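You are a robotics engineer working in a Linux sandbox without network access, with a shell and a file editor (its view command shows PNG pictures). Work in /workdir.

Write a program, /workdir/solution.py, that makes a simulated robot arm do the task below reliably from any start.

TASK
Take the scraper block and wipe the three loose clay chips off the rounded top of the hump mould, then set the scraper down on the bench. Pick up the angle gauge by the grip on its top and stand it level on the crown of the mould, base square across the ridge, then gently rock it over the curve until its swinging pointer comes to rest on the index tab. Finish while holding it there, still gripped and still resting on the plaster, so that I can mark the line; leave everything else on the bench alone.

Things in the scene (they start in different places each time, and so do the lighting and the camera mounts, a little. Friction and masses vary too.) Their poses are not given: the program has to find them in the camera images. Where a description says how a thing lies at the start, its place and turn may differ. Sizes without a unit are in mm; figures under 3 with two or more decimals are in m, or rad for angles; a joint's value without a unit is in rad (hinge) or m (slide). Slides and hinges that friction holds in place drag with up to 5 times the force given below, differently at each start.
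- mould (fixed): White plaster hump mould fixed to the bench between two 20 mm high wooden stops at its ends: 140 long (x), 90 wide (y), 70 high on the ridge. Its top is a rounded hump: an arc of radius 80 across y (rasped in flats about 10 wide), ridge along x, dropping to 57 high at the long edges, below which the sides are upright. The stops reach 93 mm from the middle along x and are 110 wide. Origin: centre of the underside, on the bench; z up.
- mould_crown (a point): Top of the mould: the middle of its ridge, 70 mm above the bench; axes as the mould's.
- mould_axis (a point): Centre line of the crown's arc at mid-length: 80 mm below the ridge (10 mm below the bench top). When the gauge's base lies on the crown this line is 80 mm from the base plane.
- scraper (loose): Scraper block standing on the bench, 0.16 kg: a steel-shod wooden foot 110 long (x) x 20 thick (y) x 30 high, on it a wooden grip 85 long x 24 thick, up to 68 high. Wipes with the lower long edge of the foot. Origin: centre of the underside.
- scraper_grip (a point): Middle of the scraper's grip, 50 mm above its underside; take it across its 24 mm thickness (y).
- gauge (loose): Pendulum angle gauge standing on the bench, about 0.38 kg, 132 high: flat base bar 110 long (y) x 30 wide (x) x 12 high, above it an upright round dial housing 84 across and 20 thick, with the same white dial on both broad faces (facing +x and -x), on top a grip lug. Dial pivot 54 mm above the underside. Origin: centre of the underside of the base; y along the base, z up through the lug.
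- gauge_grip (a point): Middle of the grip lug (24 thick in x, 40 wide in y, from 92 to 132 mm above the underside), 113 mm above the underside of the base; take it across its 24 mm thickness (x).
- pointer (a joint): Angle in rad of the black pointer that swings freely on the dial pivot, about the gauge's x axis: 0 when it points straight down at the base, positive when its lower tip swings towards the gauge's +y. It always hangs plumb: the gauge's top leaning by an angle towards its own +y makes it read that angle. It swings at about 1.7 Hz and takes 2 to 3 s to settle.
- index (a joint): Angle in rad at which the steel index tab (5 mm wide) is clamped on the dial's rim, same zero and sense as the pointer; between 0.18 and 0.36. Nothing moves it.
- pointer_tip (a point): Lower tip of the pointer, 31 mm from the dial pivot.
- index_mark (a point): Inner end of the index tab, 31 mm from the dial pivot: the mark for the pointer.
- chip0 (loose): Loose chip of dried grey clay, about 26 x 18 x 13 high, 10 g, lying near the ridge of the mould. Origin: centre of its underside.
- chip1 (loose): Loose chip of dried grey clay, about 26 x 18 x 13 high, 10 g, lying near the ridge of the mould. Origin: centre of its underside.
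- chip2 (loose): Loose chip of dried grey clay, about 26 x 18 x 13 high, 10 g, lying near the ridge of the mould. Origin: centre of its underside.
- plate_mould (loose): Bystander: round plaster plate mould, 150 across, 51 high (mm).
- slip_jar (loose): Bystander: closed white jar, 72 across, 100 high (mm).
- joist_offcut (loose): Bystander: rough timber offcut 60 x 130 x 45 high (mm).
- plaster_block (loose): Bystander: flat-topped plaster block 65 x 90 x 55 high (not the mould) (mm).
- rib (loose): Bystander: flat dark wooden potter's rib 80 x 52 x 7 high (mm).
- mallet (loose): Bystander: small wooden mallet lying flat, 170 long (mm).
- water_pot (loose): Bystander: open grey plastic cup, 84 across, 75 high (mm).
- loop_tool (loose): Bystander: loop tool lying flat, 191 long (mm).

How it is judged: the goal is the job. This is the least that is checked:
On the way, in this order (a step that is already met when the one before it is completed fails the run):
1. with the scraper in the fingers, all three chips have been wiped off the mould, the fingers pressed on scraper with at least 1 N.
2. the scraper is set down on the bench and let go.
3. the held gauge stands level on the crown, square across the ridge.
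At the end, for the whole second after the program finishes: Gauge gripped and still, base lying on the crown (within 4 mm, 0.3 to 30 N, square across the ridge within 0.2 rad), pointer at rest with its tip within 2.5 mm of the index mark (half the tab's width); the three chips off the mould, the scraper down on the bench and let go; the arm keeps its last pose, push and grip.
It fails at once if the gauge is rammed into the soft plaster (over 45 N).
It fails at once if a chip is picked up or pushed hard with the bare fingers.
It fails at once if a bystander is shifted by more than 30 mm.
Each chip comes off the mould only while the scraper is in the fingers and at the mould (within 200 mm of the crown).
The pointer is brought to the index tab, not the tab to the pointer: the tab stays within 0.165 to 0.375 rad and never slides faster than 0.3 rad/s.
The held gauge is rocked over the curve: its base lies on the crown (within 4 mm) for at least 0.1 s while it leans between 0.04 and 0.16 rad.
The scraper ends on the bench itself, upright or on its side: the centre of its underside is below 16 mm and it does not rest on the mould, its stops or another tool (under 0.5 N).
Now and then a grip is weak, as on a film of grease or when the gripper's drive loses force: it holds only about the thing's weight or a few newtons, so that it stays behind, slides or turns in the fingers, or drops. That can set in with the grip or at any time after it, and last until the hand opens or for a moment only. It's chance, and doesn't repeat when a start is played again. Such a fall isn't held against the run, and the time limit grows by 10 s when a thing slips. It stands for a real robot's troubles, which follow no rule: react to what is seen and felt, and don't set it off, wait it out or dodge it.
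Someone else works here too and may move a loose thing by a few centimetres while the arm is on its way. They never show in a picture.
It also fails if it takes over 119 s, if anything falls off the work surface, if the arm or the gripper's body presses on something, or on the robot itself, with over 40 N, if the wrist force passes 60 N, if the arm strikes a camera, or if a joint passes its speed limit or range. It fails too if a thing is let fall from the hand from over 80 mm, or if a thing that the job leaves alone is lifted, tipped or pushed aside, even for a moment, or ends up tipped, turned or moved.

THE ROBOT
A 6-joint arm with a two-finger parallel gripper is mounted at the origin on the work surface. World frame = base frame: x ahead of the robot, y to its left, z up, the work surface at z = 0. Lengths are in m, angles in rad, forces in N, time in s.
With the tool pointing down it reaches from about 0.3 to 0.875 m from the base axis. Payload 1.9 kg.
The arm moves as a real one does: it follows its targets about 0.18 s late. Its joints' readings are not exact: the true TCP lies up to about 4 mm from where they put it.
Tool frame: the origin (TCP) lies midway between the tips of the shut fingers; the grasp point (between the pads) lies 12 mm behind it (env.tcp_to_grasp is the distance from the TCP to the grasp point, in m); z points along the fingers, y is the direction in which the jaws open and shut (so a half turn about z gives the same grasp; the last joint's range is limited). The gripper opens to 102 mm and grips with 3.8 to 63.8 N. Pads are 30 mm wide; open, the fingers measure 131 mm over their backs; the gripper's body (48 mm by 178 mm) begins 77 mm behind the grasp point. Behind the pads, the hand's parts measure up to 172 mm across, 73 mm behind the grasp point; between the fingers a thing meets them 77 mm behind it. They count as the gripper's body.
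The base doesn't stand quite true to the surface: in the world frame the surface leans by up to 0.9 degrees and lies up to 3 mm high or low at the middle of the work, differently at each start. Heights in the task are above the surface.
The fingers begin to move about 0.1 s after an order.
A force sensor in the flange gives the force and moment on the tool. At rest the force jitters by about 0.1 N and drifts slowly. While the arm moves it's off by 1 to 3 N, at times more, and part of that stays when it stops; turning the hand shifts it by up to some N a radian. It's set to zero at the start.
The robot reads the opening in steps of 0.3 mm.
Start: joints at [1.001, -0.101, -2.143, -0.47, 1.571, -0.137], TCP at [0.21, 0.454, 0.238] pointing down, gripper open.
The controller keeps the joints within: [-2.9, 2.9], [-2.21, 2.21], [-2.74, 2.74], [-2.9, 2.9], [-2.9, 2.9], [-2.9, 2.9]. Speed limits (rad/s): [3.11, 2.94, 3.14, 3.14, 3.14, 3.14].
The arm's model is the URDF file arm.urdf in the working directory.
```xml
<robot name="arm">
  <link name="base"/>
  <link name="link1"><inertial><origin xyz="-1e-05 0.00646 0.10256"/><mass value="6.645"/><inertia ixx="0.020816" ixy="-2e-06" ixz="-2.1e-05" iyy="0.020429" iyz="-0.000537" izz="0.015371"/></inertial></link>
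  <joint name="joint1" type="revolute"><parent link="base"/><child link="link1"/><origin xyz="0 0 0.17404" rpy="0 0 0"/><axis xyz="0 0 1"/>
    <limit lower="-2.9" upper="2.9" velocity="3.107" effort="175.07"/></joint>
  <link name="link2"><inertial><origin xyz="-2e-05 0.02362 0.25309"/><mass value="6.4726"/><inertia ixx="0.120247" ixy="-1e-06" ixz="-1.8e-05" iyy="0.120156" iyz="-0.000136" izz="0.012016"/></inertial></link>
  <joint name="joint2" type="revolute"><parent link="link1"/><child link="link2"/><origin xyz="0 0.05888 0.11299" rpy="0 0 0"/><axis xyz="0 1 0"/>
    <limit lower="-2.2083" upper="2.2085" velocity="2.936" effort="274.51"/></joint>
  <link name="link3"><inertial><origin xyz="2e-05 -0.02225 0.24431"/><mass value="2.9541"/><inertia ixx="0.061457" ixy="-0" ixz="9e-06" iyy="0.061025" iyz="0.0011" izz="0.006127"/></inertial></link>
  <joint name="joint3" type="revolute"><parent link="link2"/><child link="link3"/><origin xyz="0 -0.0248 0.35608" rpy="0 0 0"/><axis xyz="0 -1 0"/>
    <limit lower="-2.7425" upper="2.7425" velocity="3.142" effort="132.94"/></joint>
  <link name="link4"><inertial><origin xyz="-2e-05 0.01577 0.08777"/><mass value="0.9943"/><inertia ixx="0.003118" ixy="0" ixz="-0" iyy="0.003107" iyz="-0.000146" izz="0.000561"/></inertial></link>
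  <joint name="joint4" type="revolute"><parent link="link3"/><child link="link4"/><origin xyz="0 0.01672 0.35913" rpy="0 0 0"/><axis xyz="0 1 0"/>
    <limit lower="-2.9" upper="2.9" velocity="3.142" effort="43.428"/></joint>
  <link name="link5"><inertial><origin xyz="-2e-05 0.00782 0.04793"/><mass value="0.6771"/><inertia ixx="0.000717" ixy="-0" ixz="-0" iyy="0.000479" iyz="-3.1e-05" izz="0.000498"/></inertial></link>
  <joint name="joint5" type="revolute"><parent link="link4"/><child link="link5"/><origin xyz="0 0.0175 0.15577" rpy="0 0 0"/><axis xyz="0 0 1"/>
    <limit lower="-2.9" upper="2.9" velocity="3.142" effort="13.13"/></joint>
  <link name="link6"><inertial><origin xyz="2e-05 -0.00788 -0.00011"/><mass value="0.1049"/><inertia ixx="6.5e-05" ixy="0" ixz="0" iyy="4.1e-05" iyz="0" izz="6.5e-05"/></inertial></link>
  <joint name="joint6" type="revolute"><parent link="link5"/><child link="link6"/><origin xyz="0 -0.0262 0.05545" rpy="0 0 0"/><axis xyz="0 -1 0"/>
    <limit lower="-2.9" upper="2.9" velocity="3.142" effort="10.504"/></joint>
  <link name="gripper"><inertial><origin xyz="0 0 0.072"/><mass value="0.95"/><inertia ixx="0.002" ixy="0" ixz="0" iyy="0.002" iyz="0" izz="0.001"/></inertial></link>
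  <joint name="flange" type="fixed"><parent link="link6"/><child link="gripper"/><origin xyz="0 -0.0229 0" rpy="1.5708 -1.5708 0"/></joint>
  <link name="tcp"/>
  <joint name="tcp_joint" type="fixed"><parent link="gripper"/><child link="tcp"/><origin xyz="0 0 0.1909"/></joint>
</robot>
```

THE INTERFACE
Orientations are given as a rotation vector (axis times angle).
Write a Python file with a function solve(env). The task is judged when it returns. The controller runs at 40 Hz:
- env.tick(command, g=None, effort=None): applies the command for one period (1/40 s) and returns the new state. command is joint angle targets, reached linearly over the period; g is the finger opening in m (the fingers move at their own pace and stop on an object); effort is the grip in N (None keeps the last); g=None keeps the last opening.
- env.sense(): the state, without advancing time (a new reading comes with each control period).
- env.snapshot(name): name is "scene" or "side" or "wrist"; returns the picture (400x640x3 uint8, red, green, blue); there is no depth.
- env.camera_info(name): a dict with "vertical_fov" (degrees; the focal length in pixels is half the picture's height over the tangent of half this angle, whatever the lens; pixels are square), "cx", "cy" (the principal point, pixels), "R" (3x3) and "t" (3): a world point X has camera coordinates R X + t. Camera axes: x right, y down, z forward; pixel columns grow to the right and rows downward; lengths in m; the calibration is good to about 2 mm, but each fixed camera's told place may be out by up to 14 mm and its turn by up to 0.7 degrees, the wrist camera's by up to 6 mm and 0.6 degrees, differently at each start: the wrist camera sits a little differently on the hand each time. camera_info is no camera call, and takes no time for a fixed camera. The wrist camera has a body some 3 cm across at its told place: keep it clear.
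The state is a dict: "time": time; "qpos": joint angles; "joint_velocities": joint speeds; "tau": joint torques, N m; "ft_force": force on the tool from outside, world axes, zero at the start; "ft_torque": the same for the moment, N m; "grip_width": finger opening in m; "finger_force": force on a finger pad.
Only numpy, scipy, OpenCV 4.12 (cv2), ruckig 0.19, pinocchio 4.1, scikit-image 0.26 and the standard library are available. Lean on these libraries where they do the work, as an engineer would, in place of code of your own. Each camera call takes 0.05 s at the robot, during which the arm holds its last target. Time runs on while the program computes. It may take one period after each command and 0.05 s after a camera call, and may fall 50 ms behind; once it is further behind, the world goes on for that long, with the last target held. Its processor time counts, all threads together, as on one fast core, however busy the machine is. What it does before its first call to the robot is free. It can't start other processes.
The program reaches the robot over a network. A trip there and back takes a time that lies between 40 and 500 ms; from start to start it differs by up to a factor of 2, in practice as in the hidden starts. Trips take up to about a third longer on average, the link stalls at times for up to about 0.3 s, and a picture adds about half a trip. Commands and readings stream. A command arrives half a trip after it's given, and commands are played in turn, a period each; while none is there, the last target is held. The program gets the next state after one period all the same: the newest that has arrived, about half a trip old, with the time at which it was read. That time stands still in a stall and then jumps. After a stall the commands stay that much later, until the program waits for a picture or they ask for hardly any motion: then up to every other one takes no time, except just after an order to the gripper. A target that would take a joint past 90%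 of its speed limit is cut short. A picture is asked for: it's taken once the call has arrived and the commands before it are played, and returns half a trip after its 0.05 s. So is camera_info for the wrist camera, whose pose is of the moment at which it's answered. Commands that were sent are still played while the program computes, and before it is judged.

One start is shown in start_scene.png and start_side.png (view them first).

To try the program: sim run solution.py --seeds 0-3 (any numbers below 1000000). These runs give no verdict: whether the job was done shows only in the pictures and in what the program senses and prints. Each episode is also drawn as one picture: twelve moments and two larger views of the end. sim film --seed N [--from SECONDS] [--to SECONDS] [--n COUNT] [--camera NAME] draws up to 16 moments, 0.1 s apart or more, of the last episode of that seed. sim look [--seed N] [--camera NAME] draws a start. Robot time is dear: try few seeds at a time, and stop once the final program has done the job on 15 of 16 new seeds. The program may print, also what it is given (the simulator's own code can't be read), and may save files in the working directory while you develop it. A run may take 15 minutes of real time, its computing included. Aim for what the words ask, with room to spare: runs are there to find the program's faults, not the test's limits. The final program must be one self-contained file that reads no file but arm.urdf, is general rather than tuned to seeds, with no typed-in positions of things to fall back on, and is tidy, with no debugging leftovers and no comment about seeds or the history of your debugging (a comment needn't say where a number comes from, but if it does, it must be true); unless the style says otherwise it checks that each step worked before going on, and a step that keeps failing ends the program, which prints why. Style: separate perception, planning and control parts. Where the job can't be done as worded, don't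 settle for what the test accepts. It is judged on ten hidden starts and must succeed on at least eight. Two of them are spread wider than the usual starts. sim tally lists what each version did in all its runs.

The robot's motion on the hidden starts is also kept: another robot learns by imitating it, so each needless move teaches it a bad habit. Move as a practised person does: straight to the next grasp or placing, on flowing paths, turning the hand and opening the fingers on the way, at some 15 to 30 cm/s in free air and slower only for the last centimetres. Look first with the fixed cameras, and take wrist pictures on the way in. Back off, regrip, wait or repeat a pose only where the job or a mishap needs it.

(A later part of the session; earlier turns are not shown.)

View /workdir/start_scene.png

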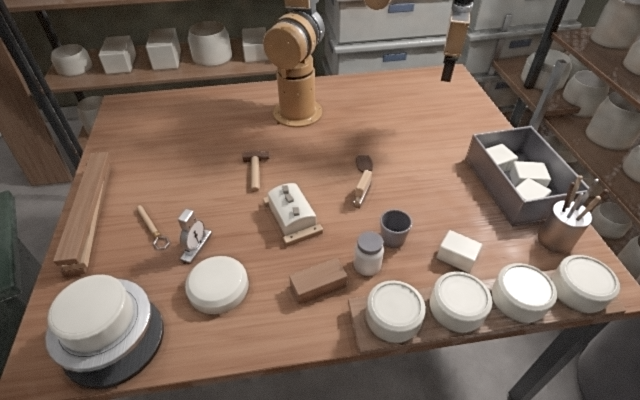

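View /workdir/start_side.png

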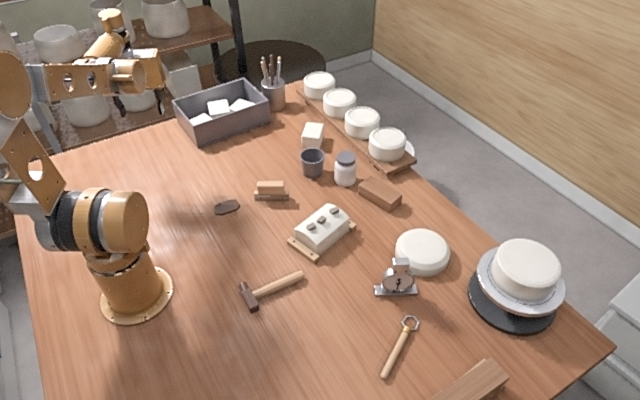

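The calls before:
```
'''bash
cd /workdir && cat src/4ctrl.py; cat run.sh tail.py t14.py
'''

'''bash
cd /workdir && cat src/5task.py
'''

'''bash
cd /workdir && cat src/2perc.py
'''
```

```text
# ============================================================================
# Control
# ============================================================================
GRIP_FORCE = 45.0
REST_FORCE = 8.0
STIFFNESS = 6500.0


class Mishap(Exception):
    """A step went wrong in a way that another try can mend."""


class Arm:
    """Streams joint targets, and all the while watches the grip and the force along the fingers."""

    def __init__(self, env, kinematics):
        self.env, self.kinematics = env, kinematics
        self.state = env.sense()
        self.q = np.array(self.state["qpos"])
        self.coordinates = to_coordinates(kinematics.hand(self.q))
        self.pushes = deque([0.0], maxlen=12)
        self.squeezes = deque(maxlen=8)
        self.depth = 0.0  # how far the target lies past the surface that is pressed
        self.gripping = None  # the opening at which a thing is held
        self.lost_at = None  # where the hand was when the fingers last shut on nothing

    @property
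    def target(self):
        return to_hand(self.coordinates)

    @property
    def hand(self):
        """The hand's pose by the newest joint readings."""
        return self.kinematics.hand(self.state["qpos"])

    @property
    def weak(self):
        return len(self.squeezes) == self.squeezes.maxlen and max(self.squeezes) < 0.5 * GRIP_FORCE

    def push(self, readings=3):
        """Force that pushes the hand back along its fingers, with the sensor's offset in it."""
        return np.mean(list(self.pushes)[-readings:])

    def send(self, coordinates=None, opening=None, effort=None):
        if coordinates is not None:
            self.q = self.kinematics.joints(to_hand(coordinates), self.q)
            self.coordinates = coordinates
        self.state = self.env.tick(self.q, opening, effort)
        self.pushes.append(-self.hand[:3, 2] @ self.state["ft_force"])
        if self.gripping:
            self.squeezes.append(self.state["finger_force"])
            if self.state["grip_width"] < self.gripping - 6 * MM:
                self.gripping, self.lost_at = None, self.hand
                self.squeezes.clear()

    def wait(self, seconds):
        for _ in range(round(seconds / PERIOD)):
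            self.send()

    def picture(self, camera):
        picture = self.env.snapshot(camera)
        self.state = self.env.sense()
        return picture

    def brake(self, ahead):
        """Come to a smooth stop along the rest of a path."""
        for place in np.cumsum(np.linspace(0.9, 0.1, 9)):
            k = min(int(place), len(ahead) - 1)
            self.send(ahead[k] + (ahead[min(k + 1, len(ahead) - 1)] - ahead[k]) * (place - k))

    def follow(self, path, opening=None, until=None):
        """Play a path; returns whether `until` ended it. A lost load or a bump raises a Mishap."""
        loaded, usual = self.gripping, self.push(12)
        for k, coordinates in enumerate(path):
            self.send(coordinates, opening if k == 0 else None)
            if loaded and not self.gripping:
                self.brake(path[k:])
                raise Mishap("the load slipped out of the fingers")
            if until and until():
                return True
            if self.push(2) - usual > 25.0:
                self.follow_blindly([(raised(self.hand, 0.01), FREE_SPEED)])
                raise Mishap("the hand bumped into something")
        return False

    def follow_blindly(self, legs):
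        for coordinates in flowing_path(self.coordinates, legs):
            self.send(coordinates)

    def move(self, legs, opening=None):
        self.follow(flowing_path(self.coordinates, legs), opening)

    def close(self, width):
        """Grip something `width` thick; returns whether the grip is firm."""
        self.wait(0.1)
        self.send(opening=0.0, effort=GRIP_FORCE)
        widths = deque(maxlen=4)
        for _ in range(100):
            self.send()
            widths.append(self.state["grip_width"])
            squeezing = self.state["finger_force"] > 1.0 and np.ptp(widths) < 0.4 * MM
            if len(widths) == 4 and squeezing or widths[-1] < width - 6 * MM:
                break
        firm = abs(widths[-1] - width) < 4 * MM and self.state["finger_force"] > 0.5 * GRIP_FORCE
        self.gripping = widths[-1] if firm else None
        return firm

    def open(self, opening):
        shut, self.gripping = self.state["grip_width"], None
        self.squeezes.clear()
        self.send(opening=opening)
        for _ in range(80):
            self.send()
            if self.state["grip_width"] > min(shut + 5 * MM, opening - 2 * MM):
                return
        raise Failure("the fingers do not open")

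    def touch_down(self, legs, goal, above, below, free=None):
        """Follow the legs, then ease down from `above` the hand pose at which the load should touch
        to at most `below` it. Returns the pose at the touch (or None) and the force reading before it."""
        free = self.push(8) if free is None else free
        path = flowing_path(self.coordinates, legs + [(raised(goal, above), 0.15)])
        heights = [above]
        while heights[-1] > -below:
            speed = 0.0045 + np.clip(1.2 * (heights[-1] - 3 * MM), 0.0, 0.008)
            heights.append(heights[-1] - speed * PERIOD * min(1.0, len(heights) / 6))
        drops = above - np.array(heights + heights[-1:] * 24)
        lead = max(0, len(path) - 10)
        path = np.vstack([path, np.tile(to_coordinates(raised(goal, above)), (len(drops), 1))])[:lead + len(drops)]
        path[lead:, 2] -= drops

        def touched():
            arriving = max(np.linalg.norm((hand - goal)[:3, 3]) for hand in (self.hand, self.target)) < above + 0.016
            return arriving and self.push() - free > 2.5 + 15 * np.abs(self.state["joint_velocities"]).max()

        if not self.follow(path, until=touched):
            return None, free
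        self.depth = 0.7 * REST_FORCE / STIFFNESS
        return raised(self.target, self.hand[2, 3] - self.target[2, 3]), free

    def press_along(self, hands, free):
        """Follow hand poses, one per period, trimming how far it presses past them so as to keep
        a light, steady force. Returns how many were passed before the grip gave way, if it did."""
        for count, hand in enumerate(hands):
            self.depth += 0.8 * PERIOD * np.clip(REST_FORCE - (self.push() - free), -15, 8) / STIFFNESS
            self.send(to_coordinates(hand @ shift(z=self.depth)))
            if not self.gripping or self.weak or self.depth > 4.5 * MM:
                return count
        return len(hands)


cd /workdir; sh build.sh; D="$2"; [ -z "$D" ] && D=None; (cat solution.py; sed "s/__DROP__/$D/" tail.py) > dev.py; sim run dev.py --seeds $1 | python ren.py r v
DROP=eval('''__DROP__''')

_solve=solve
def solve(env):
    import pickle, traceback
    np.set_printoptions(precision=3,suppress=True,linewidth=170)
    class W:
        tcp_to_grasp=env.tcp_to_grasp
        def __init__(s): s.log=[];s.pics=[];s.info={};s.ev=[];s.g=1;s.t0=None;s.n=0;s.k=0
        def tick(s,c,g=None,effort=None):
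            if g is not None: s.g=g
            if DROP and s.g==0: 
                st=env.sense()
                if st['finger_force']>3 and s.t0 is None: s.t0=st['time'];s.n+=1
                if s.t0 is not None and s.n in DROP and st['time']>s.t0+DROP[s.n]:
                    s.k+=1
                    if s.k==1: g=0.036;print('INJECT drop',st['time'])
                    if s.k==8: g=0.0
            if s.g!=0: s.t0=None;s.k=0
            r=env.tick(c,g,effort);s.log.append((np.array(c),g,effort,r));return r
        def sense(s): return env.sense()
        def snapshot(s,n):
            p=env.snapshot(n);s.pics.append((n,p,env.sense(),len(s.log)));return p
        def camera_info(s,n):
            s.info[n]=env.camera_info(n);return s.info[n]
    w=W()
    for name in ('locate','locate_in_hand','read_dial','find_chips','calibrate_mount','find_fallen','refit'):
        def wrapf(f,name=name):
            def g(*a,**k):
                r=f(*a,**k)
                S={MOULD:'MOULD',SCRAPER:'SCRAPER',GAUGE:'GAUGE',FALLEN[GAUGE]:'GAUGE'}
                v=a[0][-1] if isinstance(a[0],list) else a[0]
                w.ev.append((name,next(i for i,p in enumerate(w.pics) if p[1] is (v.picture if isinstance(v,View) else v)),(v.pose.copy(),np.packbits(v.free==0)) if isinstance(v,View) else None,[S[x] if isinstance(x,Shape) else x for x in a[1:]],k,tuple(r)))
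                return r
            return g
        globals()[name]=wrapf(globals()[name])
    try: _solve(w)
    except Exception: print(traceback.format_exc())
    w.snapshot('scene')
    k='%.5f'%abs(w.info['scene']['t'][2]); print('KEY',k)
    pickle.dump(dict(log=w.log,pics=w.pics,info=w.info,ev=w.ev),open(f'/workdir/d/k{k}.pkl','wb'))
from tl import *
import collections
K=Kinematics()
for s,sh in((17,SCRAPER),(20,GAUGE)):
  o=load(s);vs=[View(p[1],o['info'][p[0]],campose(o['info'][p[0]])) for p in o['pics'][1:3]];th={k:v[0][1] for k,v in survey(vs).items()};th.pop(sh)
  home=[e for e in o['ev'] if e[0]=='locate' and SH[e[3][0]] is sh][0][5][0];e=[e for e in o['ev'] if e[0]=='refit'][-1];q=o['pics'][e[1]][2]['qpos']
  pose=e[5][0];b=apply(pose,sh.corners)[:,2].min()
  pickle.dump((pose,home,{i:th.get(k) for i,k in enumerate((MOULD,JAR,POT,GAUGE,SCRAPER))},q),open(f'd/fall{s}.pkl','wb'))
  spots=[p@x for p in spare_places(sh,home,th) for x in(np.eye(4),HALF_TURN)]
  n=[0];orig=K.trace
  def tr(legs,q):
      r=orig(legs,q);n[0]+=1
      if n[0]%8==1:
          path=flowing_path(to_coordinates(K.hand(q)),legs);J=[q]
          try:
              for c in path[::4]:J.append(K.joints(to_hand(c),J[-1]))
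          except Failure as f: print('  fail',len(J),len(path)//4,J[-1],c);return r
          J=np.array(J);print('  ',r is not None,J.min(0).round(2),J.max(0).round(2),np.abs(np.diff(J,axis=0)).max()*10,min(K.wrist(a)[:,2].min() for a in J))
      return r
  K.trace=tr;print(s,plan_righting(sh,pose,spots,b,th,K,q) is not None,n);K.trace=orig
L=load(20)['log'];K=Kinematics()
for c,g,e,r in L:
    if 38.4<r['time']<39.8 or 64.7<r['time']<65.5: print(round(r['time'],2),g,r['grip_width'],round(r['finger_force'],1),r['ft_force'].round(1),round(K.hand(r['qpos'])[2,3],4)) if len(L)and int(r['time']*40)%3==0 else 0
```

```text
# ============================================================================
# Task
# ============================================================================
NAMES = {MOULD: "mould", SCRAPER: "scraper", GAUGE: "gauge"}
GOOD_FIT, SURE_FIT = 0.35, 0.45
WEIGHT = {SCRAPER: 1.6, GAUGE: 3.7}
TRIES = 7
LOOK_BEFORE_GRASP = {SCRAPER: (0.035, 0.08), GAUGE: (0.01, 0.06)}  # how far behind and above the grasp


class Job:
    def __init__(self, env, kinematics):
        self.arm = Arm(env, kinematics)
        self.cameras = Cameras(env, self.arm)
        found = survey(self.cameras.fixed())
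        if found[MOULD][0][0] < 0.5:
            raise Failure("the mould is not in view")
        self.things = {shape: poses[0][1] for shape, poses in found.items()}  # where each last stood
        self.homes = {}  # free places on the bench, known by a tool having stood there
        self.astray = {}  # tools that are not where they last stood, and where to look for them
        self.mould_seen = False
        self.load = self.held = None  # the tool last gripped, and its pose in the tool frame
        self.slipped = False  # whether the load needs gripping afresh
        self.unloaded = 0.0  # the force reading before it was gripped
        self.sag = 0.0  # how much lower than planned it may hang
        self.index = None  # from pointer to tab, positive towards the +y of the gauge's pose in self.things

    def say(self, text):
        print(f"{self.arm.state['time']:5.1f} s  {text}")

    def run(self):
        for step in (self.wipe_mould, self.put_scraper_away, self.set_gauge):
            for tries_left in reversed(range(TRIES)):
                try:
                    step()
                    break
                except Mishap as mishap:
                    self.say(f"{step.__name__}: {mishap}")
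                    if not tries_left:
                        raise Failure(f"{step.__name__} keeps failing: {mishap}") from mishap
                    self.note_loss()

    # ---- getting about

    def others(self, shape):
        return {other: pose for other, pose in self.things.items() if other is not shape}

    def travel(self, end):
        """Legs that take the hand and its load to `end`, clear of the things on the way."""
        start = self.arm.target
        if self.arm.gripping:
            level = GRASP[self.load][2, 3] + clear_height(self.others(self.load), start, end, 0.055)
        else:
            level = 0.012 + clear_height(self.things, start, end, 0.04)
        return over(start, end, level)

    def on_level(self, pose):
        """The pose, standing square on the bench as far as the bench's lean is known."""
        mould = self.things[MOULD]
        level = mould @ turn("z", heading(pose) - heading(mould))
        level[:3, 3] = pose[:3, 3]
        return level

    def bench_height(self, point, shape):
        """The bench's height at a point, from the nearer of the mould and the tool's own place."""
        known = [self.things[MOULD]] * self.mould_seen + [self.homes.get(shape, shift())]
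        anchor = min(known, key=lambda pose: np.linalg.norm(pose[:2, 3] - point[:2]))
        return anchor[2, 3] - anchor[:2, 2] @ (point[:2] - anchor[:2, 3])

    # ---- taking and putting down

    def find(self, shape, guess, height):
        view = self.cameras.wrist()
        pose, quality = locate(view, shape, guess, 0.06, height)
        self.say(f"DBG {NAMES[shape]} {np.r_[pose[:3, 3] * 1000, heading(pose)].round(2)} q {quality:.2f}")
        if quality < (SURE_FIT if shape is SCRAPER else GOOD_FIT):
            self.astray[shape] = guess[:3, 3]
            raise Mishap(f"the {NAMES[shape]} is not standing where it was")
        self.things[shape] = self.on_level(pose)
        if pose[2, 3] < 0.025:
            self.homes[shape] = self.things[shape]
        return view

    def grip(self, shape, width, opening):
        """Close on a tool, again if the grip comes out weak."""
        self.unloaded = self.arm.push(8)
        for _ in range(3):
            if self.arm.close(width):
                self.load, self.slipped, self.sag = shape, False, 0.0
                return
            missed = abs(self.arm.state["grip_width"] - width) > 4 * MM
            self.arm.open(opening)
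            if missed:
                self.astray[shape] = self.arm.hand[:3, 3]
                break
        raise Mishap(f"no firm grip on the {NAMES[shape]}")

    def take(self, shape, height):
        """Look at a standing tool from just above, then grasp it. Its level is known to `height`."""
        arm, grasp = self.arm, GRASP[shape]
        back, rise = LOOK_BEFORE_GRASP[shape]
        above = raised(self.things[shape] @ grasp @ shift(x=-back), rise)
        nearby = np.linalg.norm((above - arm.target)[:2, 3]) < 0.16 and arm.target[2, 3] > above[2, 3] - 0.025
        arm.move([(above, FREE_SPEED)] if nearby else self.travel(above), OPENING)
        self.find(shape, self.things[shape], height)
        hand = self.things[shape] @ grasp
        arm.move([(raised(hand, 0.045), 0.15), (hand, 0.1)])
        self.grip(shape, GRIP_THICKNESS, OPENING)
        self.held = shift(z=arm.hand[2, 3] - hand[2, 3]) @ inverse(grasp)

    def check_load(self, view):
        """The load's pose in the hand, and how far it has slid along the fingers and turned."""
        if not self.arm.gripping:
            raise Mishap("the load slipped out of the fingers")
        held = locate_in_hand(view, self.load, self.arm.hand, self.held).pose
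        change = shift(z=0.012) @ held @ inverse(self.held) @ shift(z=-0.012)
        self.say(f"DBG in hand {change[[0, 2], 3] * 1000} {change[0, 2]:.3f}")
        return held, max(0.0, change[2, 3]), abs(np.arcsin(change[0, 2]))

    def let_go(self, place, opening=OPENING):
        self.arm.open(opening)
        self.things[self.load] = place

    def put_down(self):
        """Stand the load back where it came from, or beside that if something now lies there."""
        arm, shape = self.arm, self.load
        above = 0.03 if self.slipped or arm.weak else 0.005 + self.sag
        free = self.unloaded - WEIGHT[shape]
        for place in spare_places(shape, self.homes[shape], self.things):
            goal = place @ inverse(self.held)
            touch, _ = arm.touch_down(self.travel(raised(goal, above + 0.02)), goal, above, 0.006, free)
            if touch is None:  # a weak grip yields before a touch is felt
                touch = arm.target
            self.say(f"DBG put down {(touch - goal)[2, 3] * 1000:.1f}")
            if touch[2, 3] < goal[2, 3] + above + 0.002:
                arm.send(to_coordinates(touch))
                self.let_go(place)
                return
        raise Mishap(f"no free place for the {NAMES[shape]}")

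    # ---- mishaps

    def note_loss(self):
        """A tool that left the fingers on the lift still stands in its place; otherwise it fell."""
        hand, self.arm.lost_at = self.arm.lost_at, None
        if hand is not None:
            away = hand[:3, 3] - (self.things[self.load] @ GRASP[self.load])[:3, 3]
            if np.hypot(*away[:2]) > 0.015 or lean(hand) > 0.1:
                self.astray[self.load] = hand[:3, 3]

    def look_down_on(self, point, height, aside=0.0):
        start = self.arm.target
        yaw = bearing(shift(*point)) + np.clip(wrist_turn(start), -1.6, 1.6)
        hand = to_hand([point[0], point[1], height, yaw, 0.0, 0.0]) @ shift(x=-0.02)
        hand = min((hand @ shift(y=side * aside) for side in (-1, 1)), key=lambda h: abs(np.hypot(*h[:2, 3]) - 0.55))
        radius = np.hypot(*hand[:2, 3])
        hand[:2, 3] *= np.clip(radius, 0.38, 0.76) / radius
        level = 0.012 + clear_height(self.things, start, hand, 0.06)
        self.arm.move(over(start, hand, max(level, min(height, start[2, 3] + 0.06))), 0.1)
        return self.cameras.wrist()

    def sightings(self, shape):
        """Likely poses of a tool that has gone astray, and the views they come from; quick searches first."""
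        def on_bench(point):
            return np.r_[point[:2], self.bench_height(point, shape)]

        place, mould = on_bench(self.astray[shape]), self.things[MOULD]
        near = self.look_down_on(place, 0.27)
        yield find_fallen([near], shape, place, 0.18, mould, FLAT), near
        far = self.look_down_on(place, 0.4, aside=0.14)
        likeliest = find_fallen([far], shape, place, 0.26, mould, FLAT)
        yield likeliest, far
        middle = on_bench(apply(likeliest.pose, shape.corners.mean(axis=0))) if likeliest.quality > 0.3 else place
        yield find_fallen([near, far], shape, middle, 0.1, mould, PROPPED), far
        taken = [(pose, 0.04) for pose in self.others(shape).values()] + [(shift(*place), 0.1)]
        for _, pose in find_on_bench(self.cameras.fixed(), shape, taken)[:2]:
            view = self.look_down_on(pose[:3, 3], 0.27)
            yield find_fallen([view], shape, on_bench(pose[:3, 3]), 0.08, mould, FLAT), view

    def search_for(self, shape):
        """Find a tool that has gone astray, however it lies, and confirm that from close by."""
        for (pose, quality), earlier in self.sightings(shape):
            self.say(f"DBG search q {quality:.2f} {pose[:3].round(3).tolist()}")
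            if quality < SURE_FIT:
                continue
            corners = apply(pose, shape.corners)
            view = self.look_down_on(corners.mean(axis=0), max(0.15, corners[:, 2].max() + 0.06), aside=0.05)
            pose, quality = refit([earlier, view], FALLEN[shape], pose)
            self.say(f"DBG refit q {quality:.2f} {pose[:3].round(3).tolist()}")
            if quality > SURE_FIT:
                self.astray[shape] = apply(pose, shape.corners.mean(axis=0))
                for other in (JAR, POT):
                    score, place = best_near([view], other, self.things[other], 0.03, 0.002, [0.0])
                    if score > 0.7:
                        self.things[other] = place
                return pose
        raise Failure(f"the {NAMES[shape]} cannot be found")

    def stand_up(self, shape, pose):
        """See to it that a tool found at `pose` stands, ready for the usual grasp.
        One that is hemmed in is first laid in a free place."""
        arm, others = self.arm, self.others(shape)
        if pose[2, 2] > np.cos(0.15):
            self.things[shape] = self.on_level(pose)
            del self.astray[shape]
            return
        spots = spare_places(shape, self.homes.get(shape, self.things[shape]), self.things)
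        spots = [spot @ spin for spot in spots for spin in (np.eye(4), HALF_TURN)]
        bench = min(self.bench_height(pose[:3, 3], shape), apply(pose, shape.corners)[:, 2].min())
        sideways = 2 if shape is GAUGE else 1
        flats = [resting(shape, *sign * np.array(FLAT[sideways])) for sign in (1, -1)]
        for places in (spots, [spot @ flat for spot in spots for flat in flats]):
            plan = plan_righting(shape, pose, places, bench, others, arm.kinematics, arm.q)
            if plan:
                break
        else:
            raise Failure(f"the {NAMES[shape]} has fallen where the hand cannot take it")
        self.say(f"taking up the fallen {NAMES[shape]}")
        opening = plan.width + SNUG
        arm.move(plan.reach, opening)
        self.grip(shape, plan.width, opening)
        self.slipped = True
        arm.move(plan.carry)
        arm.wait(0.5)
        touch, _ = arm.touch_down([], plan.place @ plan.grasp, 0.016, 0.012)
        if touch is not None:
            arm.send(to_coordinates(touch))
        arm.open(opening)
        self.astray[shape] = apply(plan.place, shape.corners.mean(axis=0))
        back = arm.target @ shift(z=-0.06)
        arm.move([(back, 0.15), (raised(back, max(0.0, 0.17 - back[2, 3])), FREE_SPEED)])
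        if places is not spots:
            raise Mishap(f"the {NAMES[shape]} is in the clear but not yet standing")
        self.things[shape] = plan.place
        del self.astray[shape]

    # ---- the scraper

    def view_mould(self):
        """With the scraper in hand: check the grip, locate the mould and find the chips on it."""
        view = self.cameras.wrist()
        held, self.sag, turned = self.check_load(view)
        self.slipped = self.arm.weak or self.sag > 0.013 or turned > 0.09
        view.block(SCRAPER, self.arm.hand @ held)
        known = self.things[MOULD]
        reach, height = (0.0, 0.002) if self.mould_seen else (0.04, 0.007)
        pose, quality = locate(view, MOULD, known, reach, height, 0.2)
        self.say(f"DBG mould {np.r_[pose[:3, 3] * 1000, heading(pose)].round(2)} {pose[:2, 2]} q {quality:.2f}")
        if quality < GOOD_FIT:
            raise Mishap("the mould cannot be made out")
        if self.mould_seen:
            change = inverse(known) @ pose
            pose = known @ twist(np.r_[change[:3, 3], pin.log3(change[:3, :3])] / 2)
        else:  # the fixed cameras misplace the other things much as they did the mould
            for other in (JAR, POT, GAUGE):
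                self.things[other] = shift(*(pose - known)[:2, 3]) @ self.things[other]
        self.things[MOULD], self.mould_seen = pose, True
        return find_chips(view, pose)

    def wipe_mould(self):
        arm, grasp = self.arm, GRASP[SCRAPER]
        if arm.gripping and self.slipped:
            self.put_down()
        if not arm.gripping:
            if SCRAPER in self.astray:
                self.stand_up(SCRAPER, self.search_for(SCRAPER))
            self.things[SCRAPER] = facing(self.things[SCRAPER], grasp, arm.target, self.things[MOULD] @ grasp)
            self.take(SCRAPER, 0.012)

        self.things[MOULD] = facing(self.things[MOULD], grasp, arm.target)
        near_side = np.sign(apply(inverse(self.things[MOULD]), self.homes[SCRAPER][:3, 3])[1])
        viewpoint = self.things[MOULD] @ shift(-0.02, 0.08 * near_side, 0.11) @ grasp
        arm.move(self.travel(viewpoint))
        chips = self.view_mould()
        for _ in range(3):
            if self.slipped:
                raise Mishap("the scraper has shifted in the fingers")
            mould, things = self.things[MOULD], {**self.things, SCRAPER: self.homes[SCRAPER]}
            stroke = [pose @ grasp for pose in wiping_stroke(mould, wiping_side(mould, things, chips), chips)]
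            above = raised(stroke[0], (mould @ shift(z=0.1) @ grasp)[2, 3] - stroke[0][2, 3])
            self.slipped = True  # unless the next look shows otherwise
            touch, _ = arm.touch_down([(above, FREE_SPEED)], stroke[0], 0.008 + self.sag, 0.012)
            if touch is None:
                raise Mishap("the scraper does not meet the mould")
            self.say(f"DBG touch {(touch - stroke[0])[2, 3] * 1000:.1f} chips {len(chips)}")
            stroke = [raised(hand, touch[2, 3] - stroke[0][2, 3] + SKIM) for hand in stroke]
            arm.move([(stroke, 0.08), (raised(stroke[-1], 0.04), 0.2), (viewpoint, FREE_SPEED)])
            chips = self.view_mould()
            if not len(chips):
                self.say("the mould is clear")
                return
        raise Mishap("chips are still on the mould")

    def put_scraper_away(self):
        if not self.arm.gripping:
            self.astray.setdefault(SCRAPER, self.things[SCRAPER][:3, 3])
            pose = self.search_for(SCRAPER)
            if lies_flat(pose, self.bench_height(pose[:3, 3], SCRAPER), self.things[MOULD]):
                self.things[SCRAPER] = pose
            else:
                self.stand_up(SCRAPER, pose)
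                if pose[2, 2] > np.cos(0.15):
                    self.things[SCRAPER] = facing(self.things[SCRAPER], GRASP[SCRAPER], self.arm.target)
                    self.take(SCRAPER, 0.006)
        if self.arm.gripping:
            self.put_down()
        self.say("the scraper is on the bench")

    # ---- the gauge

    def read_index(self):
        tried = set()
        for face, viewpoint in dial_viewpoints(self.things[GAUGE], self.cameras.mount, self.things, self.arm.target):
            legs = self.travel(viewpoint)
            if face in tried or self.arm.kinematics.trace(legs, self.arm.q) is None:
                continue
            tried.add(face)
            self.arm.move(legs, OPENING)
            view = self.find(GAUGE, self.things[GAUGE], 0.012)
            angle, clearness = read_dial(view, self.things[GAUGE])
            self.say(f"DBG index {angle:.3f} {clearness:.2f}")
            if clearness > 0.12:
                self.index = angle
                return
        raise Mishap("the index tab cannot be made out")

    def take_gauge(self):
        """Read the index tab on the way in and grasp the gauge."""
        if GAUGE in self.astray:
            self.index = None
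            self.stand_up(GAUGE, self.search_for(GAUGE))
        grasp = GRASP[GAUGE]
        if self.index is None:
            self.things[GAUGE] = facing(self.things[GAUGE], grasp, self.arm.target, self.things[MOULD] @ grasp)
            self.read_index()
        self.take(GAUGE, 0.006 if self.load is GAUGE else 0.002)

    def land_gauge(self):
        """Stand the held gauge level on the crown. Returns its pose there and the force reading in the air."""
        arm, grasp = self.arm, GRASP[GAUGE]
        stand = facing(self.things[MOULD] @ shift(z=CROWN_HEIGHT), grasp, arm.target)
        arm.move(self.travel(raised(stand @ grasp, 0.026)))
        view = self.cameras.wrist()
        held, self.sag, turned = self.check_load(view)
        self.say(f"DBG weight {self.unloaded - arm.push(8):.1f}")
        if self.sag > 0.013 or turned > 0.15 or self.unloaded - arm.push(8) < 0.3 * WEIGHT[GAUGE]:
            raise Mishap("the gauge has slid in the fingers")
        if self.sag > 0.004 or turned > 0.025:
            self.held = held

        view.block(GAUGE, arm.hand @ held)
        mould, quality = locate(view, MOULD, self.things[MOULD], 0.0, 0.002)
        self.say(f"DBG mould {(mould - self.things[MOULD])[:3, 3] * 1000} q {quality:.2f}")
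        if quality > GOOD_FIT:
            stand[:2, 3] = apply(mould, CROWN_HEIGHT * UP)[:2]
        touch, free = arm.touch_down([], stand @ inverse(self.held), 0.011, 0.009)
        if touch is None:
            self.let_go(stand)
            raise Mishap("the grip yields as the gauge meets the crown")
        self.say(f"DBG touch {(touch @ self.held - stand)[2, 3] * 1000:.1f}")
        return touch @ self.held, free

    def set_gauge(self):
        if self.arm.gripping:
            self.slipped = True
            self.put_down()
        self.take_gauge()
        stand, free = self.land_gauge()
        if self.rock(stand, self.index, free):
            self.say(f"the gauge rests on the crown, leaning {abs(self.index):.2f} rad; mark the line")
            return
        # Level on the crown the gauge stands by itself; otherwise it goes back to the bench for a new grip.
        if self.arm.weak or self.check_load(self.cameras.wrist())[2] < 0.06:
            self.let_go(stand)
        raise Mishap("the gauge has shifted in the fingers")

    def rock(self, stand, angle, free):
        """Rest level, roll over to the angle and check the outcome. If that fails, roll back."""
        arm = self.arm
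        shares = np.r_[np.zeros(24), (1 - np.cos(np.linspace(0, np.pi, 110))) / 2, np.ones(20)]
        hands = [rocked(stand, angle * share) @ inverse(self.held) for share in shares]
        reached = arm.press_along(hands, free)
        if reached == len(hands) and self.check_load(self.cameras.wrist())[2] < 0.035:
            for _ in range(8):
                if arm.press_along(hands[-8:], free) < 8:
                    break
                self.say(f"DBG depth {arm.depth * 1000:.1f} force {arm.push(8) - free:.1f}")
                if abs(arm.push(8) - free - REST_FORCE) < 4.5:
                    return True
        if arm.gripping:
            arm.move([([hand @ shift(z=arm.depth) for hand in hands[:reached + 1][::-6] + hands[:1]], 0.04)])
            arm.wait(0.2)
        return False


def solve(env):
    kinematics = Kinematics()
    try:
        Job(env, kinematics).run()
    except Failure as failure:
        print(f"Stopped: {failure}.")
```

```text
# ============================================================================
# Perception
# ============================================================================
def sample(image, pixels):
    """Bilinear lookup at an (n, m, 2) array of pixels; zero outside the picture."""
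    return cv2.remap(image, np.ascontiguousarray(pixels, np.float32), None, cv2.INTER_LINEAR)


class View:
    """A picture with its camera pose, and the edge and colour cues drawn from it."""

    def __init__(self, picture, lens, pose, blocked=None):
        self.picture, self.pose = picture, pose
        self.focal = picture.shape[0] / 2 / np.tan(np.radians(lens["vertical_fov"]) / 2)
        self.centre = np.array([lens["cx"], lens["cy"]])
        self.free = np.ones(picture.shape[:2], np.float32)
        if blocked is not None:
            self.free[blocked] = 0.0

        rgb = cv2.GaussianBlur(picture.astype(np.float32), (0, 0), 0.7)
        self.light = rgb @ np.float32([0.3, 0.5, 0.2])
        log = cv2.log(rgb + 8)
        red, yellow = log[..., 0] - log[..., 1], log[..., 1] - log[..., 2]
        self.red = red
        wood = (red > 0.1) & (yellow < 1.1 * red) & (self.free > 0)
        wood = wood[::4, ::4] if wood.mean() > 0.02 else np.ones_like(wood[::4, ::4])
        bench_red = max(np.median(red[::4, ::4][wood]), 0.1)
        pale = yellow - red * np.median(yellow[::4, ::4][wood]) / bench_red
        self.colours = [np.clip(1.15 - 1.3 * red / bench_red, 0, 1), np.clip(pale / 0.07, 0, 1)]

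        # Brightness and two hues: a shadow's edge shows in the first only.
        level = float(np.median(self.light[::4, ::4][wood]))
        self.tones = cv2.merge([self.light / (level + 8), 3 * red, 5 * pale])
        gx, gy = (cv2.Sobel(self.tones, cv2.CV_32F, *d, scale=1 / 8) for d in ((1, 0), (0, 1)))
        xx, yy, xy = (cv2.transform(a * b, np.ones((1, 3))) for a, b in ((gx, gx), (gy, gy), (gx, gy)))
        norm = self.free / (xx + yy + 0.045 ** 2)
        self.grain = cv2.merge([(xx - yy) * norm, 2 * xy * norm])
        self._blurred = {}

    def cues(self, blur):
        """Edge direction (as cosine and sine of twice its angle) and the colour maps."""
        if blur not in self._blurred:
            grain = cv2.GaussianBlur(self.grain, (0, 0), blur) * np.sqrt(1 + (blur / 1.5) ** 2)
            colours = [cv2.GaussianBlur(c * self.free, (0, 0), blur / 2) for c in self.colours]
            self._blurred[blur] = grain.astype(np.float32), colours
        return self._blurred[blur]

    def project(self, points):
        local = (points - self.pose[:3, 3]) @ self.pose[:3, :3]
        return self.centre + self.focal * local[..., :2] / np.maximum(local[..., 2:], 0.01)

    def eye(self, pose):
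        """The camera's place in the frame of a thing."""
        return (self.pose[:3, 3] - pose[:3, 3]) @ pose[:3, :3]

    def normals(self, pose, edges):
        """Pixels of the edges of a thing at `pose`, and their outward normals there."""
        at = self.project(apply(pose, edges.points))
        along = unit(self.project(apply(pose, edges.points + MM * edges.tangents)) - at)
        normal = along[:, ::-1] * (1, -1)
        out = self.project(apply(pose, edges.points + MM * edges.outward)) - at
        return at, normal * np.where(dot(out, normal) < 0, -1, 1)[:, None]

    def block(self, shape, pose):
        """Leave out the pixels that a thing in the way covers."""
        outline = cv2.convexHull(np.int32(self.project(apply(pose, shape.corners))))
        cv2.fillConvexPoly(self.free, outline, 0)
        cv2.polylines(self.free, [outline], True, 0, 8)
        self.grain *= self.free[..., None]
        self._blurred.clear()

    def sees(self, pixels):
        return sample(self.free, pixels[None])[0] > 0.99


def match(view, shape, pose, offsets, blur, limit=70):
    """How well the shape matches the view at `pose` moved by each of the offsets."""
    eye = view.eye(pose)
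    edges = shape.edges(eye)
    edges = Edges(*(a[::len(edges.points) // limit + 1] for a in edges))
    grain, colours = view.cues(blur)
    rotation = view.pose[:3, :3].astype(np.float32)
    moves = offsets.astype(np.float32) @ rotation

    def pixels(points):
        local = ((apply(pose, points) - view.pose[:3, 3]) @ rotation).astype(np.float32)
        scale = np.float32(view.focal) / np.maximum(local[:, 2:] + moves[:, 2], np.float32(0.01))
        return cv2.merge([(local[:, k:k + 1] + moves[:, k]) * scale + np.float32(view.centre[k])
                          for k in (0, 1)])

    nx, ny = view.normals(pose, edges)[1].T.astype(np.float32)
    found = sample(grain, pixels(edges.points))
    score = ((nx * nx - ny * ny) @ found[..., 0] + 2 * nx * ny @ found[..., 1]) / len(nx)
    gap = 3 * MM + 2 * blur * np.linalg.norm(eye) / view.focal
    around = (edges.points + gap * edges.outward)[edges.outline]
    for cue, points, weight in shape.patches:
        points = points[~shape.hides(points, eye)]
        if len(points) and len(around):
            inside = sample(colours[cue], pixels(points)).mean(axis=0)
            outside = sample(colours[cue], pixels(around)).mean(axis=0)
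            score = score + weight * (inside - outside)
    return score


def grid(reach, step):
    """Offsets in the bench plane out to `reach`, as an (n, n, 3) array."""
    axis = np.arange(-round(reach / step), round(reach / step) + 1) * step
    x, y = np.meshgrid(axis, axis, indexing="ij")
    return np.stack([x, y, 0 * x], -1)


def search(views, shape, pose, reach, step, turns, slack=0):
    """Score each place and turn near `pose`; the views may disagree by `slack` steps."""
    offsets = grid(reach, step)
    scores = np.zeros((len(turns),) + offsets.shape[:2])
    for view in views:
        pixel = np.linalg.norm(view.eye(pose)) / view.focal
        blur = max(0.75, round(2 * step / pixel) / 4)
        for k, angle in enumerate(turns):
            turned = shift(*pose[:3, 3]) @ turn("z", angle) @ shift(*-pose[:3, 3]) @ pose
            score = match(view, shape, turned, offsets.reshape(-1, 3), blur).reshape(scores.shape[1:])
            scores[k] += ndimage.maximum_filter(score, 2 * slack + 1) * 0.7 + score * 0.3
    return scores / len(views), offsets


def peaks(scores, offsets, pose, turns, count, apart):
    """The best (score, pose) pairs of a search that lie `apart` cells from each other."""
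    best = scores.max(axis=0)
    cells = np.argwhere(best == ndimage.maximum_filter(best, 2 * apart + 1))
    cells = sorted(map(tuple, cells), key=lambda cell: -best[cell])[:count]
    return [(best[i, j], shift(*pose[:3, 3] + offsets[i, j]) @ turn("z", turns[scores[:, i, j].argmax()])
             @ shift(*-pose[:3, 3]) @ pose) for i, j in cells]


def best_near(views, shape, pose, reach, step, turns, slack=0):
    scores, offsets = search(views, shape, pose, reach, step, turns, slack)
    return peaks(scores, offsets, pose, turns, 1, 1)[0]


def all_turns(shape, count):
    return np.arange(count) * shape.period / count if shape.period else np.zeros(1)


def find_on_bench(views, shape, taken=(), slack=1, rest=None):
    """Look all over the arm's reach for a thing that stands, or lies in the pose `rest`.
    Returns (score, pose) pairs, best first."""
    turns, found = all_turns(shape, 12) if rest is None else np.arange(24) * np.pi / 12, []
    for x in (0.43, 0.70):
        for y in (-0.39, -0.13, 0.13, 0.39):
            tile = shift(x, y) if rest is None else shift(x, y) @ rest
            scores, offsets = search(views, shape, tile, 0.14, 0.007, turns, slack)
            found += peaks(scores, offsets, tile, turns, 3, 4)
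    found = [(score, pose) for score, pose in found if 0.28 < np.hypot(*pose[:2, 3]) < 0.9
             and all(np.linalg.norm(pose[:2, 3] - other[:2, 3]) > room for other, room in taken)]
    fine = np.linspace(-0.24, 0.24, 7) if shape.period else turns
    found = [best_near(views, shape, pose, 0.016, 0.002, fine, 2 * slack)
             for _, pose in sorted(found, key=lambda item: -item[0])[:5 if shape is SCRAPER else 3]]
    if shape is SCRAPER:
        rivals = [best_near(views, HANDLE, pose, 0.04, 0.004, fine[::2], slack)[0] for _, pose in found]
        found = [(score - max(0.0, rival - 0.7 * score), pose) for (score, pose), rival in zip(found, rivals)]
    return sorted(found, key=lambda item: -item[0])


def survey(views):
    """Find the things in the fixed cameras' pictures, and line those cameras up on the mould."""
    score, mould = find_on_bench(views, MOULD, slack=2)[0]
    seen = [best_near([view], MOULD, mould, 0.036, 0.002, np.linspace(-0.12, 0.12, 7))[1] for view in views]
    mould[:3, 3] = np.mean([pose[:3, 3] for pose in seen], axis=0)
    for view, pose in zip(views, seen):
        view.pose[:3, 3] += mould[:3, 3] - pose[:3, 3]
    found, taken = {MOULD: [(score, mould)]}, [(mould, 0.07)]
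    for shape in (JAR, POT, GAUGE, SCRAPER):
        found[shape] = find_on_bench(views, shape, taken)
        taken.append((found[shape][0][1], 0.045))
    return found


def edge_offsets(view, at, normal, window):
    """Distance along each normal to the clearest edge within `window` pixels, and its strength."""
    steps = np.arange(-window - 1, window + 1.01, 0.5)
    line = at[:, None] + steps[:, None] * normal[:, None]
    along = normal[:, None, ::-1] * (1, -1)
    tones = sum(sample(view.tones, line + k * along) for k in (-1, 0, 1)) / 3
    slope = np.linalg.norm(tones[:, 2:] - tones[:, :-2], axis=-1)
    steps, middle = steps[1:-1], slope[:, 1:-1]
    crest = (middle >= slope[:, :-2]) & (middle > slope[:, 2:])
    merit = crest * middle * np.exp(-0.5 * (steps[1:-1] / window) ** 2)
    rows, k = np.arange(len(at)), merit.argmax(axis=1) + 1
    a, b, c = slope[rows, k - 1], slope[rows, k], slope[rows, k + 1]
    offset = steps[k] + 0.25 * np.clip((a - c) / np.minimum(a - 2 * b + c, -1e-9), -1, 1)
    usable = crest.any(axis=1) & view.sees(line[:, 0]) & view.sees(line[:, -1])
    return offset, usable * b ** 2 / (b ** 2 + 0.06 ** 2)


Fit = namedtuple("Fit", "pose quality")


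def edge_errors(view, shape, start, state, window):
    """For each edge point at the pose `start @ twist(state)`: how far off its edge in the view is,
    how clear that edge is, how much the point counts, and how it moves with the state."""
    pose = start @ twist(state)
    edges = shape.edges(view.eye(pose))
    at, normal = view.normals(pose, edges)
    offset, strength = edge_offsets(view, at, normal, window)
    seen = view.sees(at)
    # The few edges across a long thing count as much as the many along it.
    share = 1 / (((normal @ normal[seen].T) ** 8).sum(axis=1) + 0.05 * len(at))
    moved = [view.project(apply(start @ twist(state + 1e-5 * axis), edges.points)) for axis in np.eye(6)]
    slopes = np.stack([dot(pixels - at, normal) / 1e-5 for pixels in moved], axis=1)
    return offset, strength, seen * share / share.mean(), slopes


def fit(views, shape, start, spread, windows=(5, 4, 3, 2, 2, 2)):
    """Fit the shape's edges to the views. `spread` is how far the six coordinates of the pose
    (in the thing's own frame) may be off; quality is the share of the edges found in place."""
    spread, state = np.maximum(spread, 1e-6), np.zeros(6)
    for window in windows:
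        errors = [edge_errors(view, shape, start, state, window) for view in views]
        offset, strength, share, J = map(np.concatenate, zip(*errors))
        step = np.zeros(6)
        for scale in (window, window / 2, window / 3, window / 3):
            weight = 0.5 * share * strength / (1 + ((offset - J @ step) / scale) ** 2) ** 2
            step = np.linalg.solve(J.T * weight @ J + np.diag(spread ** -2.0),
                                   J.T @ (weight * offset) - state / spread ** 2)
        state += step
    in_place = share * strength * (np.abs(offset - J @ step) < 1.0)
    return Fit(start @ twist(state), in_place.sum() / max(share.sum(), 0.3 * len(share)))


def calibrate_mount(picture, lens, told, opening):
    """The wrist camera's true pose on the hand, from where the fingers show in its picture."""
    fingers = Shape([(part, 0.0) for part in finger_parts(opening)], [], spacing=1.5 * MM)
    fingers.drawn[:] = False
    view = View(picture, lens, told)
    view.free[int(view.project(np.array([15, 0, -60]) * MM)[1]):] = 0.0
    start = max((best_near([view], fingers, shift(z=z), 0.009, 0.00075, [0.0])
                 for z in np.linspace(-6, 6, 5) * MM), key=lambda item: item[0])[1]
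    found = fit([view], fingers, start, [0.005] * 3 + [0.002, 0.002, 0.005], windows=(3, 2, 2))
    return inverse(found.pose) @ told, found.quality


def hand_mask(size, lens, mount, opening):
    """The pixels of a wrist picture that the hand itself covers."""
    focal = size[0] / 2 / np.tan(np.radians(lens["vertical_fov"]) / 2)

    def pixels(points):
        local = apply(inverse(mount), points)
        return np.int32(np.round((lens["cx"], lens["cy"]) + focal * local[:, :2] / local[:, 2:]))

    mask = np.zeros(size, np.uint8)
    for part in finger_parts(opening):
        cv2.fillConvexPoly(mask, cv2.convexHull(pixels(part)), 1)
    half = opening / MM / 2 + 2
    (left, top), (right, _), (_, body) = pixels(np.array([[15, -half, -73], [15, half, -73], [24, 0, -88]]) * MM)
    mask[top:, :left] = mask[top:, right:] = mask[body:] = 1
    return cv2.dilate(mask, np.ones((7, 7), np.uint8)) > 0


def locate(view, shape, guess, reach, height, swing=0.4):
    """Find a thing that stands within `reach` of the guess and within `height` of its level."""
    if reach > 0.01:
        guess = best_near([view], shape, guess, reach, 0.004, np.arange(-swing, swing + 0.01, 0.1))[1]
    sight = view.pose[:3, 3] - apply(guess, shape.corners.mean(axis=0))
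    fits = []
    for rise in np.linspace(-height, height, 2 * round(height / 0.006) + 1) * (height > 0.003):
        start = shift(*sight * rise / sight[2]) @ guess
        start = best_near([view], shape, start, 0.006, 0.0015, np.linspace(-0.06, 0.06, 3))[1]
        fits.append(fit([view], shape, start, [0.01, 0.01, min(height, 0.005), 0.008, 0.008, 0.1]))
    return max(fits, key=lambda found: found.quality - 5 * abs(found.pose[2, 3] - guess[2, 3]))


def resting(shape, roll, pitch):
    """The shape's pose when tipped over so, its middle above the origin and its lowest corner level with it."""
    pose = turn("y", pitch) @ turn("x", roll)
    corners = apply(pose, shape.corners)
    return shift(*-(corners.min(axis=0) + corners.max(axis=0))[:2] / 2, -corners[:, 2].min()) @ pose


def refit(views, shape, pose):
    """Close in on a thing in any attitude. It is taken to lie flat if that fits about as well."""
    pose = best_near(views, shape, pose, 0.008, 0.002, np.linspace(-0.15, 0.15, 7))[1]
    pose = fit(views, shape, pose, [0.012] * 3 + [0.15] * 3, windows=(8, 6, 5, 4))[0]
    pose, quality = fit(views, shape, pose, [0.008] * 3 + [0.08] * 3, windows=(4, 3, 2, 2))
    vertical = np.abs(pose[2, :3]) > np.cos(0.25)
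    if vertical.any():
        axis = pose[:3, vertical.argmax()]
        middle = apply(pose, shape.corners.mean(axis=0))
        flat = twist([*middle, *np.cross(axis * np.sign(axis[2]), UP)]) @ shift(*-middle) @ pose
        flat = fit(views, shape, flat, np.r_[[0.008] * 3, np.where(vertical, 0.1, 0.008)], windows=(4, 3, 2, 2))
        if flat.quality > quality - 0.08:
            pose, quality = flat
    likeness = max(match(view, shape, pose, np.zeros((1, 3)), 1.0)[0] for view in views)
    return Fit(pose, quality * (likeness > 0.65))


# Roll and pitch of a tool that stands, lies on a side or lies on an end; and of one propped on something.
FLAT = [(0.0, 0.0), (np.pi / 2, 0.0), (0.0, np.pi / 2), (1.86, 0.0)]
PROPPED = [(roll, pitch) for roll in np.arange(-5, 6) * 0.35 for pitch in np.arange(4) * 0.4 if pitch or roll > 0]


def find_fallen(views, shape, place, reach, mould, attitudes):
    """Find a tool that has fallen within `reach` of a place on the bench, or onto the mould."""
    turns, found = np.arange(24) * np.pi / 12, []
    for roll, pitch in attitudes:
        look = FALLEN[shape] if roll or pitch else shape
        rest = resting(shape, roll, pitch)
        sites = [(shift(*place) @ rest, reach, 0.007 if attitudes is FLAT else 0.009)]
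        if attitudes is FLAT and np.linalg.norm(place - mould[:3, 3]) < 0.2:
            sites.append((shift(*mould[:3, 3] + CROWN_HEIGHT * UP) @ rest, 0.06, 0.005))
        for pose, extent, step in sites:
            scores, offsets = search(views, look, pose, extent, step, turns)
            found += [(score, look, peak) for score, peak in peaks(scores, offsets, pose, turns, 2, 4)]
    fits = [refit(views, look, pose) for _, look, pose in sorted(found, key=lambda item: -item[0])[:8]]
    return max((option for option in fits
                if MOULD.distance(apply(inverse(mould) @ option.pose, shape.corners)).min() > -8 * MM),
               key=lambda option: option.quality, default=Fit(shift(*place), 0.0))


def locate_in_hand(view, shape, hand, held):
    """Find a held thing, which can have slid and turned between the pads.
    `held` is its last known pose in the tool frame; so is the pose returned."""
    pivot = hand @ shift(z=-0.012)
    at_rest = inverse(pivot) @ hand @ held
    slides = lattice((-10, 10, 41), 0, (-3, 24, 19))
    best = (-np.inf, None)
    for angle in np.arange(-0.3, 0.301, 0.015):
        pose = pivot @ turn("y", angle) @ at_rest
        score = match(view, HELD[shape], pose, slides @ hand[:3, :3].T, 1.0)
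        score -= 30 * np.abs(slides[:, 0]) + 3 * np.abs(slides[:, 2]) + abs(angle)
        if score.max() > best[0]:
            best = score.max(), shift(*hand[:3, :3] @ slides[score.argmax()]) @ pose
    across = np.abs(held[1, :3]) > 0.5
    spread = np.r_[np.where(across, 0.0005, [0.001, 0.001, 0.002]), np.where(across, 0.01, 0.003)]
    pose, quality = fit([view], HELD[shape], best[1], spread, windows=(2, 2))
    return Fit(inverse(hand) @ pose, quality)


def find_chips(view, mould):
    """Points (x, y in the mould's frame) of its top that clay covers."""
    x, y = np.meshgrid(np.arange(-67, 68) * MM, np.arange(-42, 43) * MM, indexing="ij")
    top = np.sqrt(CROWN_RADIUS ** 2 - y ** 2) + CROWN_HEIGHT - CROWN_RADIUS
    pixels = view.project(apply(mould, np.stack([x, y, top], -1)))
    free = sample(view.free, pixels) > 0.99
    red = sample(view.red, pixels)
    plaster = np.percentile(red[free], 35) if free.any() else 0.0
    clay = ndimage.binary_opening(free & (red > plaster + 0.032), np.ones((9, 9)))
    return np.c_[x[clay], y[clay]]


def read_dial(view, gauge):
    """The angle from the pointer to the index tab (positive towards the gauge's +y),
    and how clearly the tab stands out."""
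    cell = 0.25
    y, z = np.meshgrid(np.arange(-30, 30, cell), np.arange(-50, 30, cell), indexing="ij")
    face = np.full_like(y, 12.0 * np.sign(view.eye(gauge)[0]))
    light = sample(view.light, view.project(apply(gauge, np.stack([face, y, z], -1) * MM + PIVOT_HEIGHT * UP)))
    dark = 1 - np.clip(light / np.median(light[np.hypot(y, z) < 28]), 0, 1)

    # Seen from above, the hub and the counterweight show their sides and so seem to sit higher.
    pointer = ((np.hypot(y, (z - 2.4) / 1.25) < 5.5) | (np.hypot(y, (z - 16.8) / 1.25) < 4)
               | ((np.abs(y) < 2.2 + z / 25) & (z > -31) & (z < 14))).astype(np.float32)
    margin = int(6 / cell)
    window = (np.abs(y[:, 0]) < 11), (z[0] > -27) & (z[0] < 23.5)
    i0, j0 = window[0].argmax() - margin, window[1].argmax() - margin
    template = pointer[np.ix_(*window)]
    area = dark[i0:i0 + template.shape[0] + 2 * margin, j0:j0 + template.shape[1] + 2 * margin]
    likeness = cv2.matchTemplate(area.astype(np.float32), template, cv2.TM_CCOEFF_NORMED)
    pivot = (np.array(np.unravel_index(likeness.argmax(), likeness.shape)) - margin) * cell

    angles = np.arange(-0.56, 0.561, 0.005)
    radii = np.linspace(31, 37, 10)[:, None]
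    at = [(pivot[0] + radii * np.sin(angles) - y[0, 0]) / cell, (pivot[1] - radii * np.cos(angles) - z[0, 0]) / cell]
    rim = ndimage.map_coordinates(dark, at, order=1).mean(axis=0)
    tab = ndimage.uniform_filter1d(rim, 27)
    lead = np.where((np.abs(angles) > 0.14) & (np.abs(angles) < 0.41), tab - tab[::-1], 0.0)
    clearness = lead.max() if likeness.max() > 0.5 else 0.0
    near = np.abs(angles - angles[lead.argmax()]) < 0.04
    angle = angles[np.argmax(np.where(near, tab, -1))]
    return np.copysign(np.clip(abs(angle), *INDEX_RANGE), angle), clearness


class Cameras:
    """Takes pictures and makes views of them."""

    def __init__(self, env, arm):
        self.arm = arm
        self.told = {name: env.camera_info(name) for name in ("scene", "side", "wrist")}
        self.poses = {}
        for name, told in self.told.items():
            self.poses[name] = np.eye(4)
            self.poses[name][:3] = np.c_[np.transpose(told["R"]), -np.transpose(told["R"]) @ told["t"]]
        picture = arm.picture("wrist")
        self.mount = inverse(arm.hand) @ self.poses["wrist"]
        mount, quality = calibrate_mount(picture, self.told["wrist"], self.mount, arm.state["grip_width"])
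        if quality > 0.35:
            self.mount = mount

    def fixed(self):
        return [View(self.arm.picture(name), self.told[name], self.poses[name]) for name in ("scene", "side")]

    def wrist(self):
        self.arm.wait(0.2)
        picture, lens = self.arm.picture("wrist"), self.told["wrist"]
        blocked = hand_mask(picture.shape[:2], lens, self.mount, self.arm.state["grip_width"])
        return View(picture, lens, self.arm.hand @ self.mount, blocked)
```

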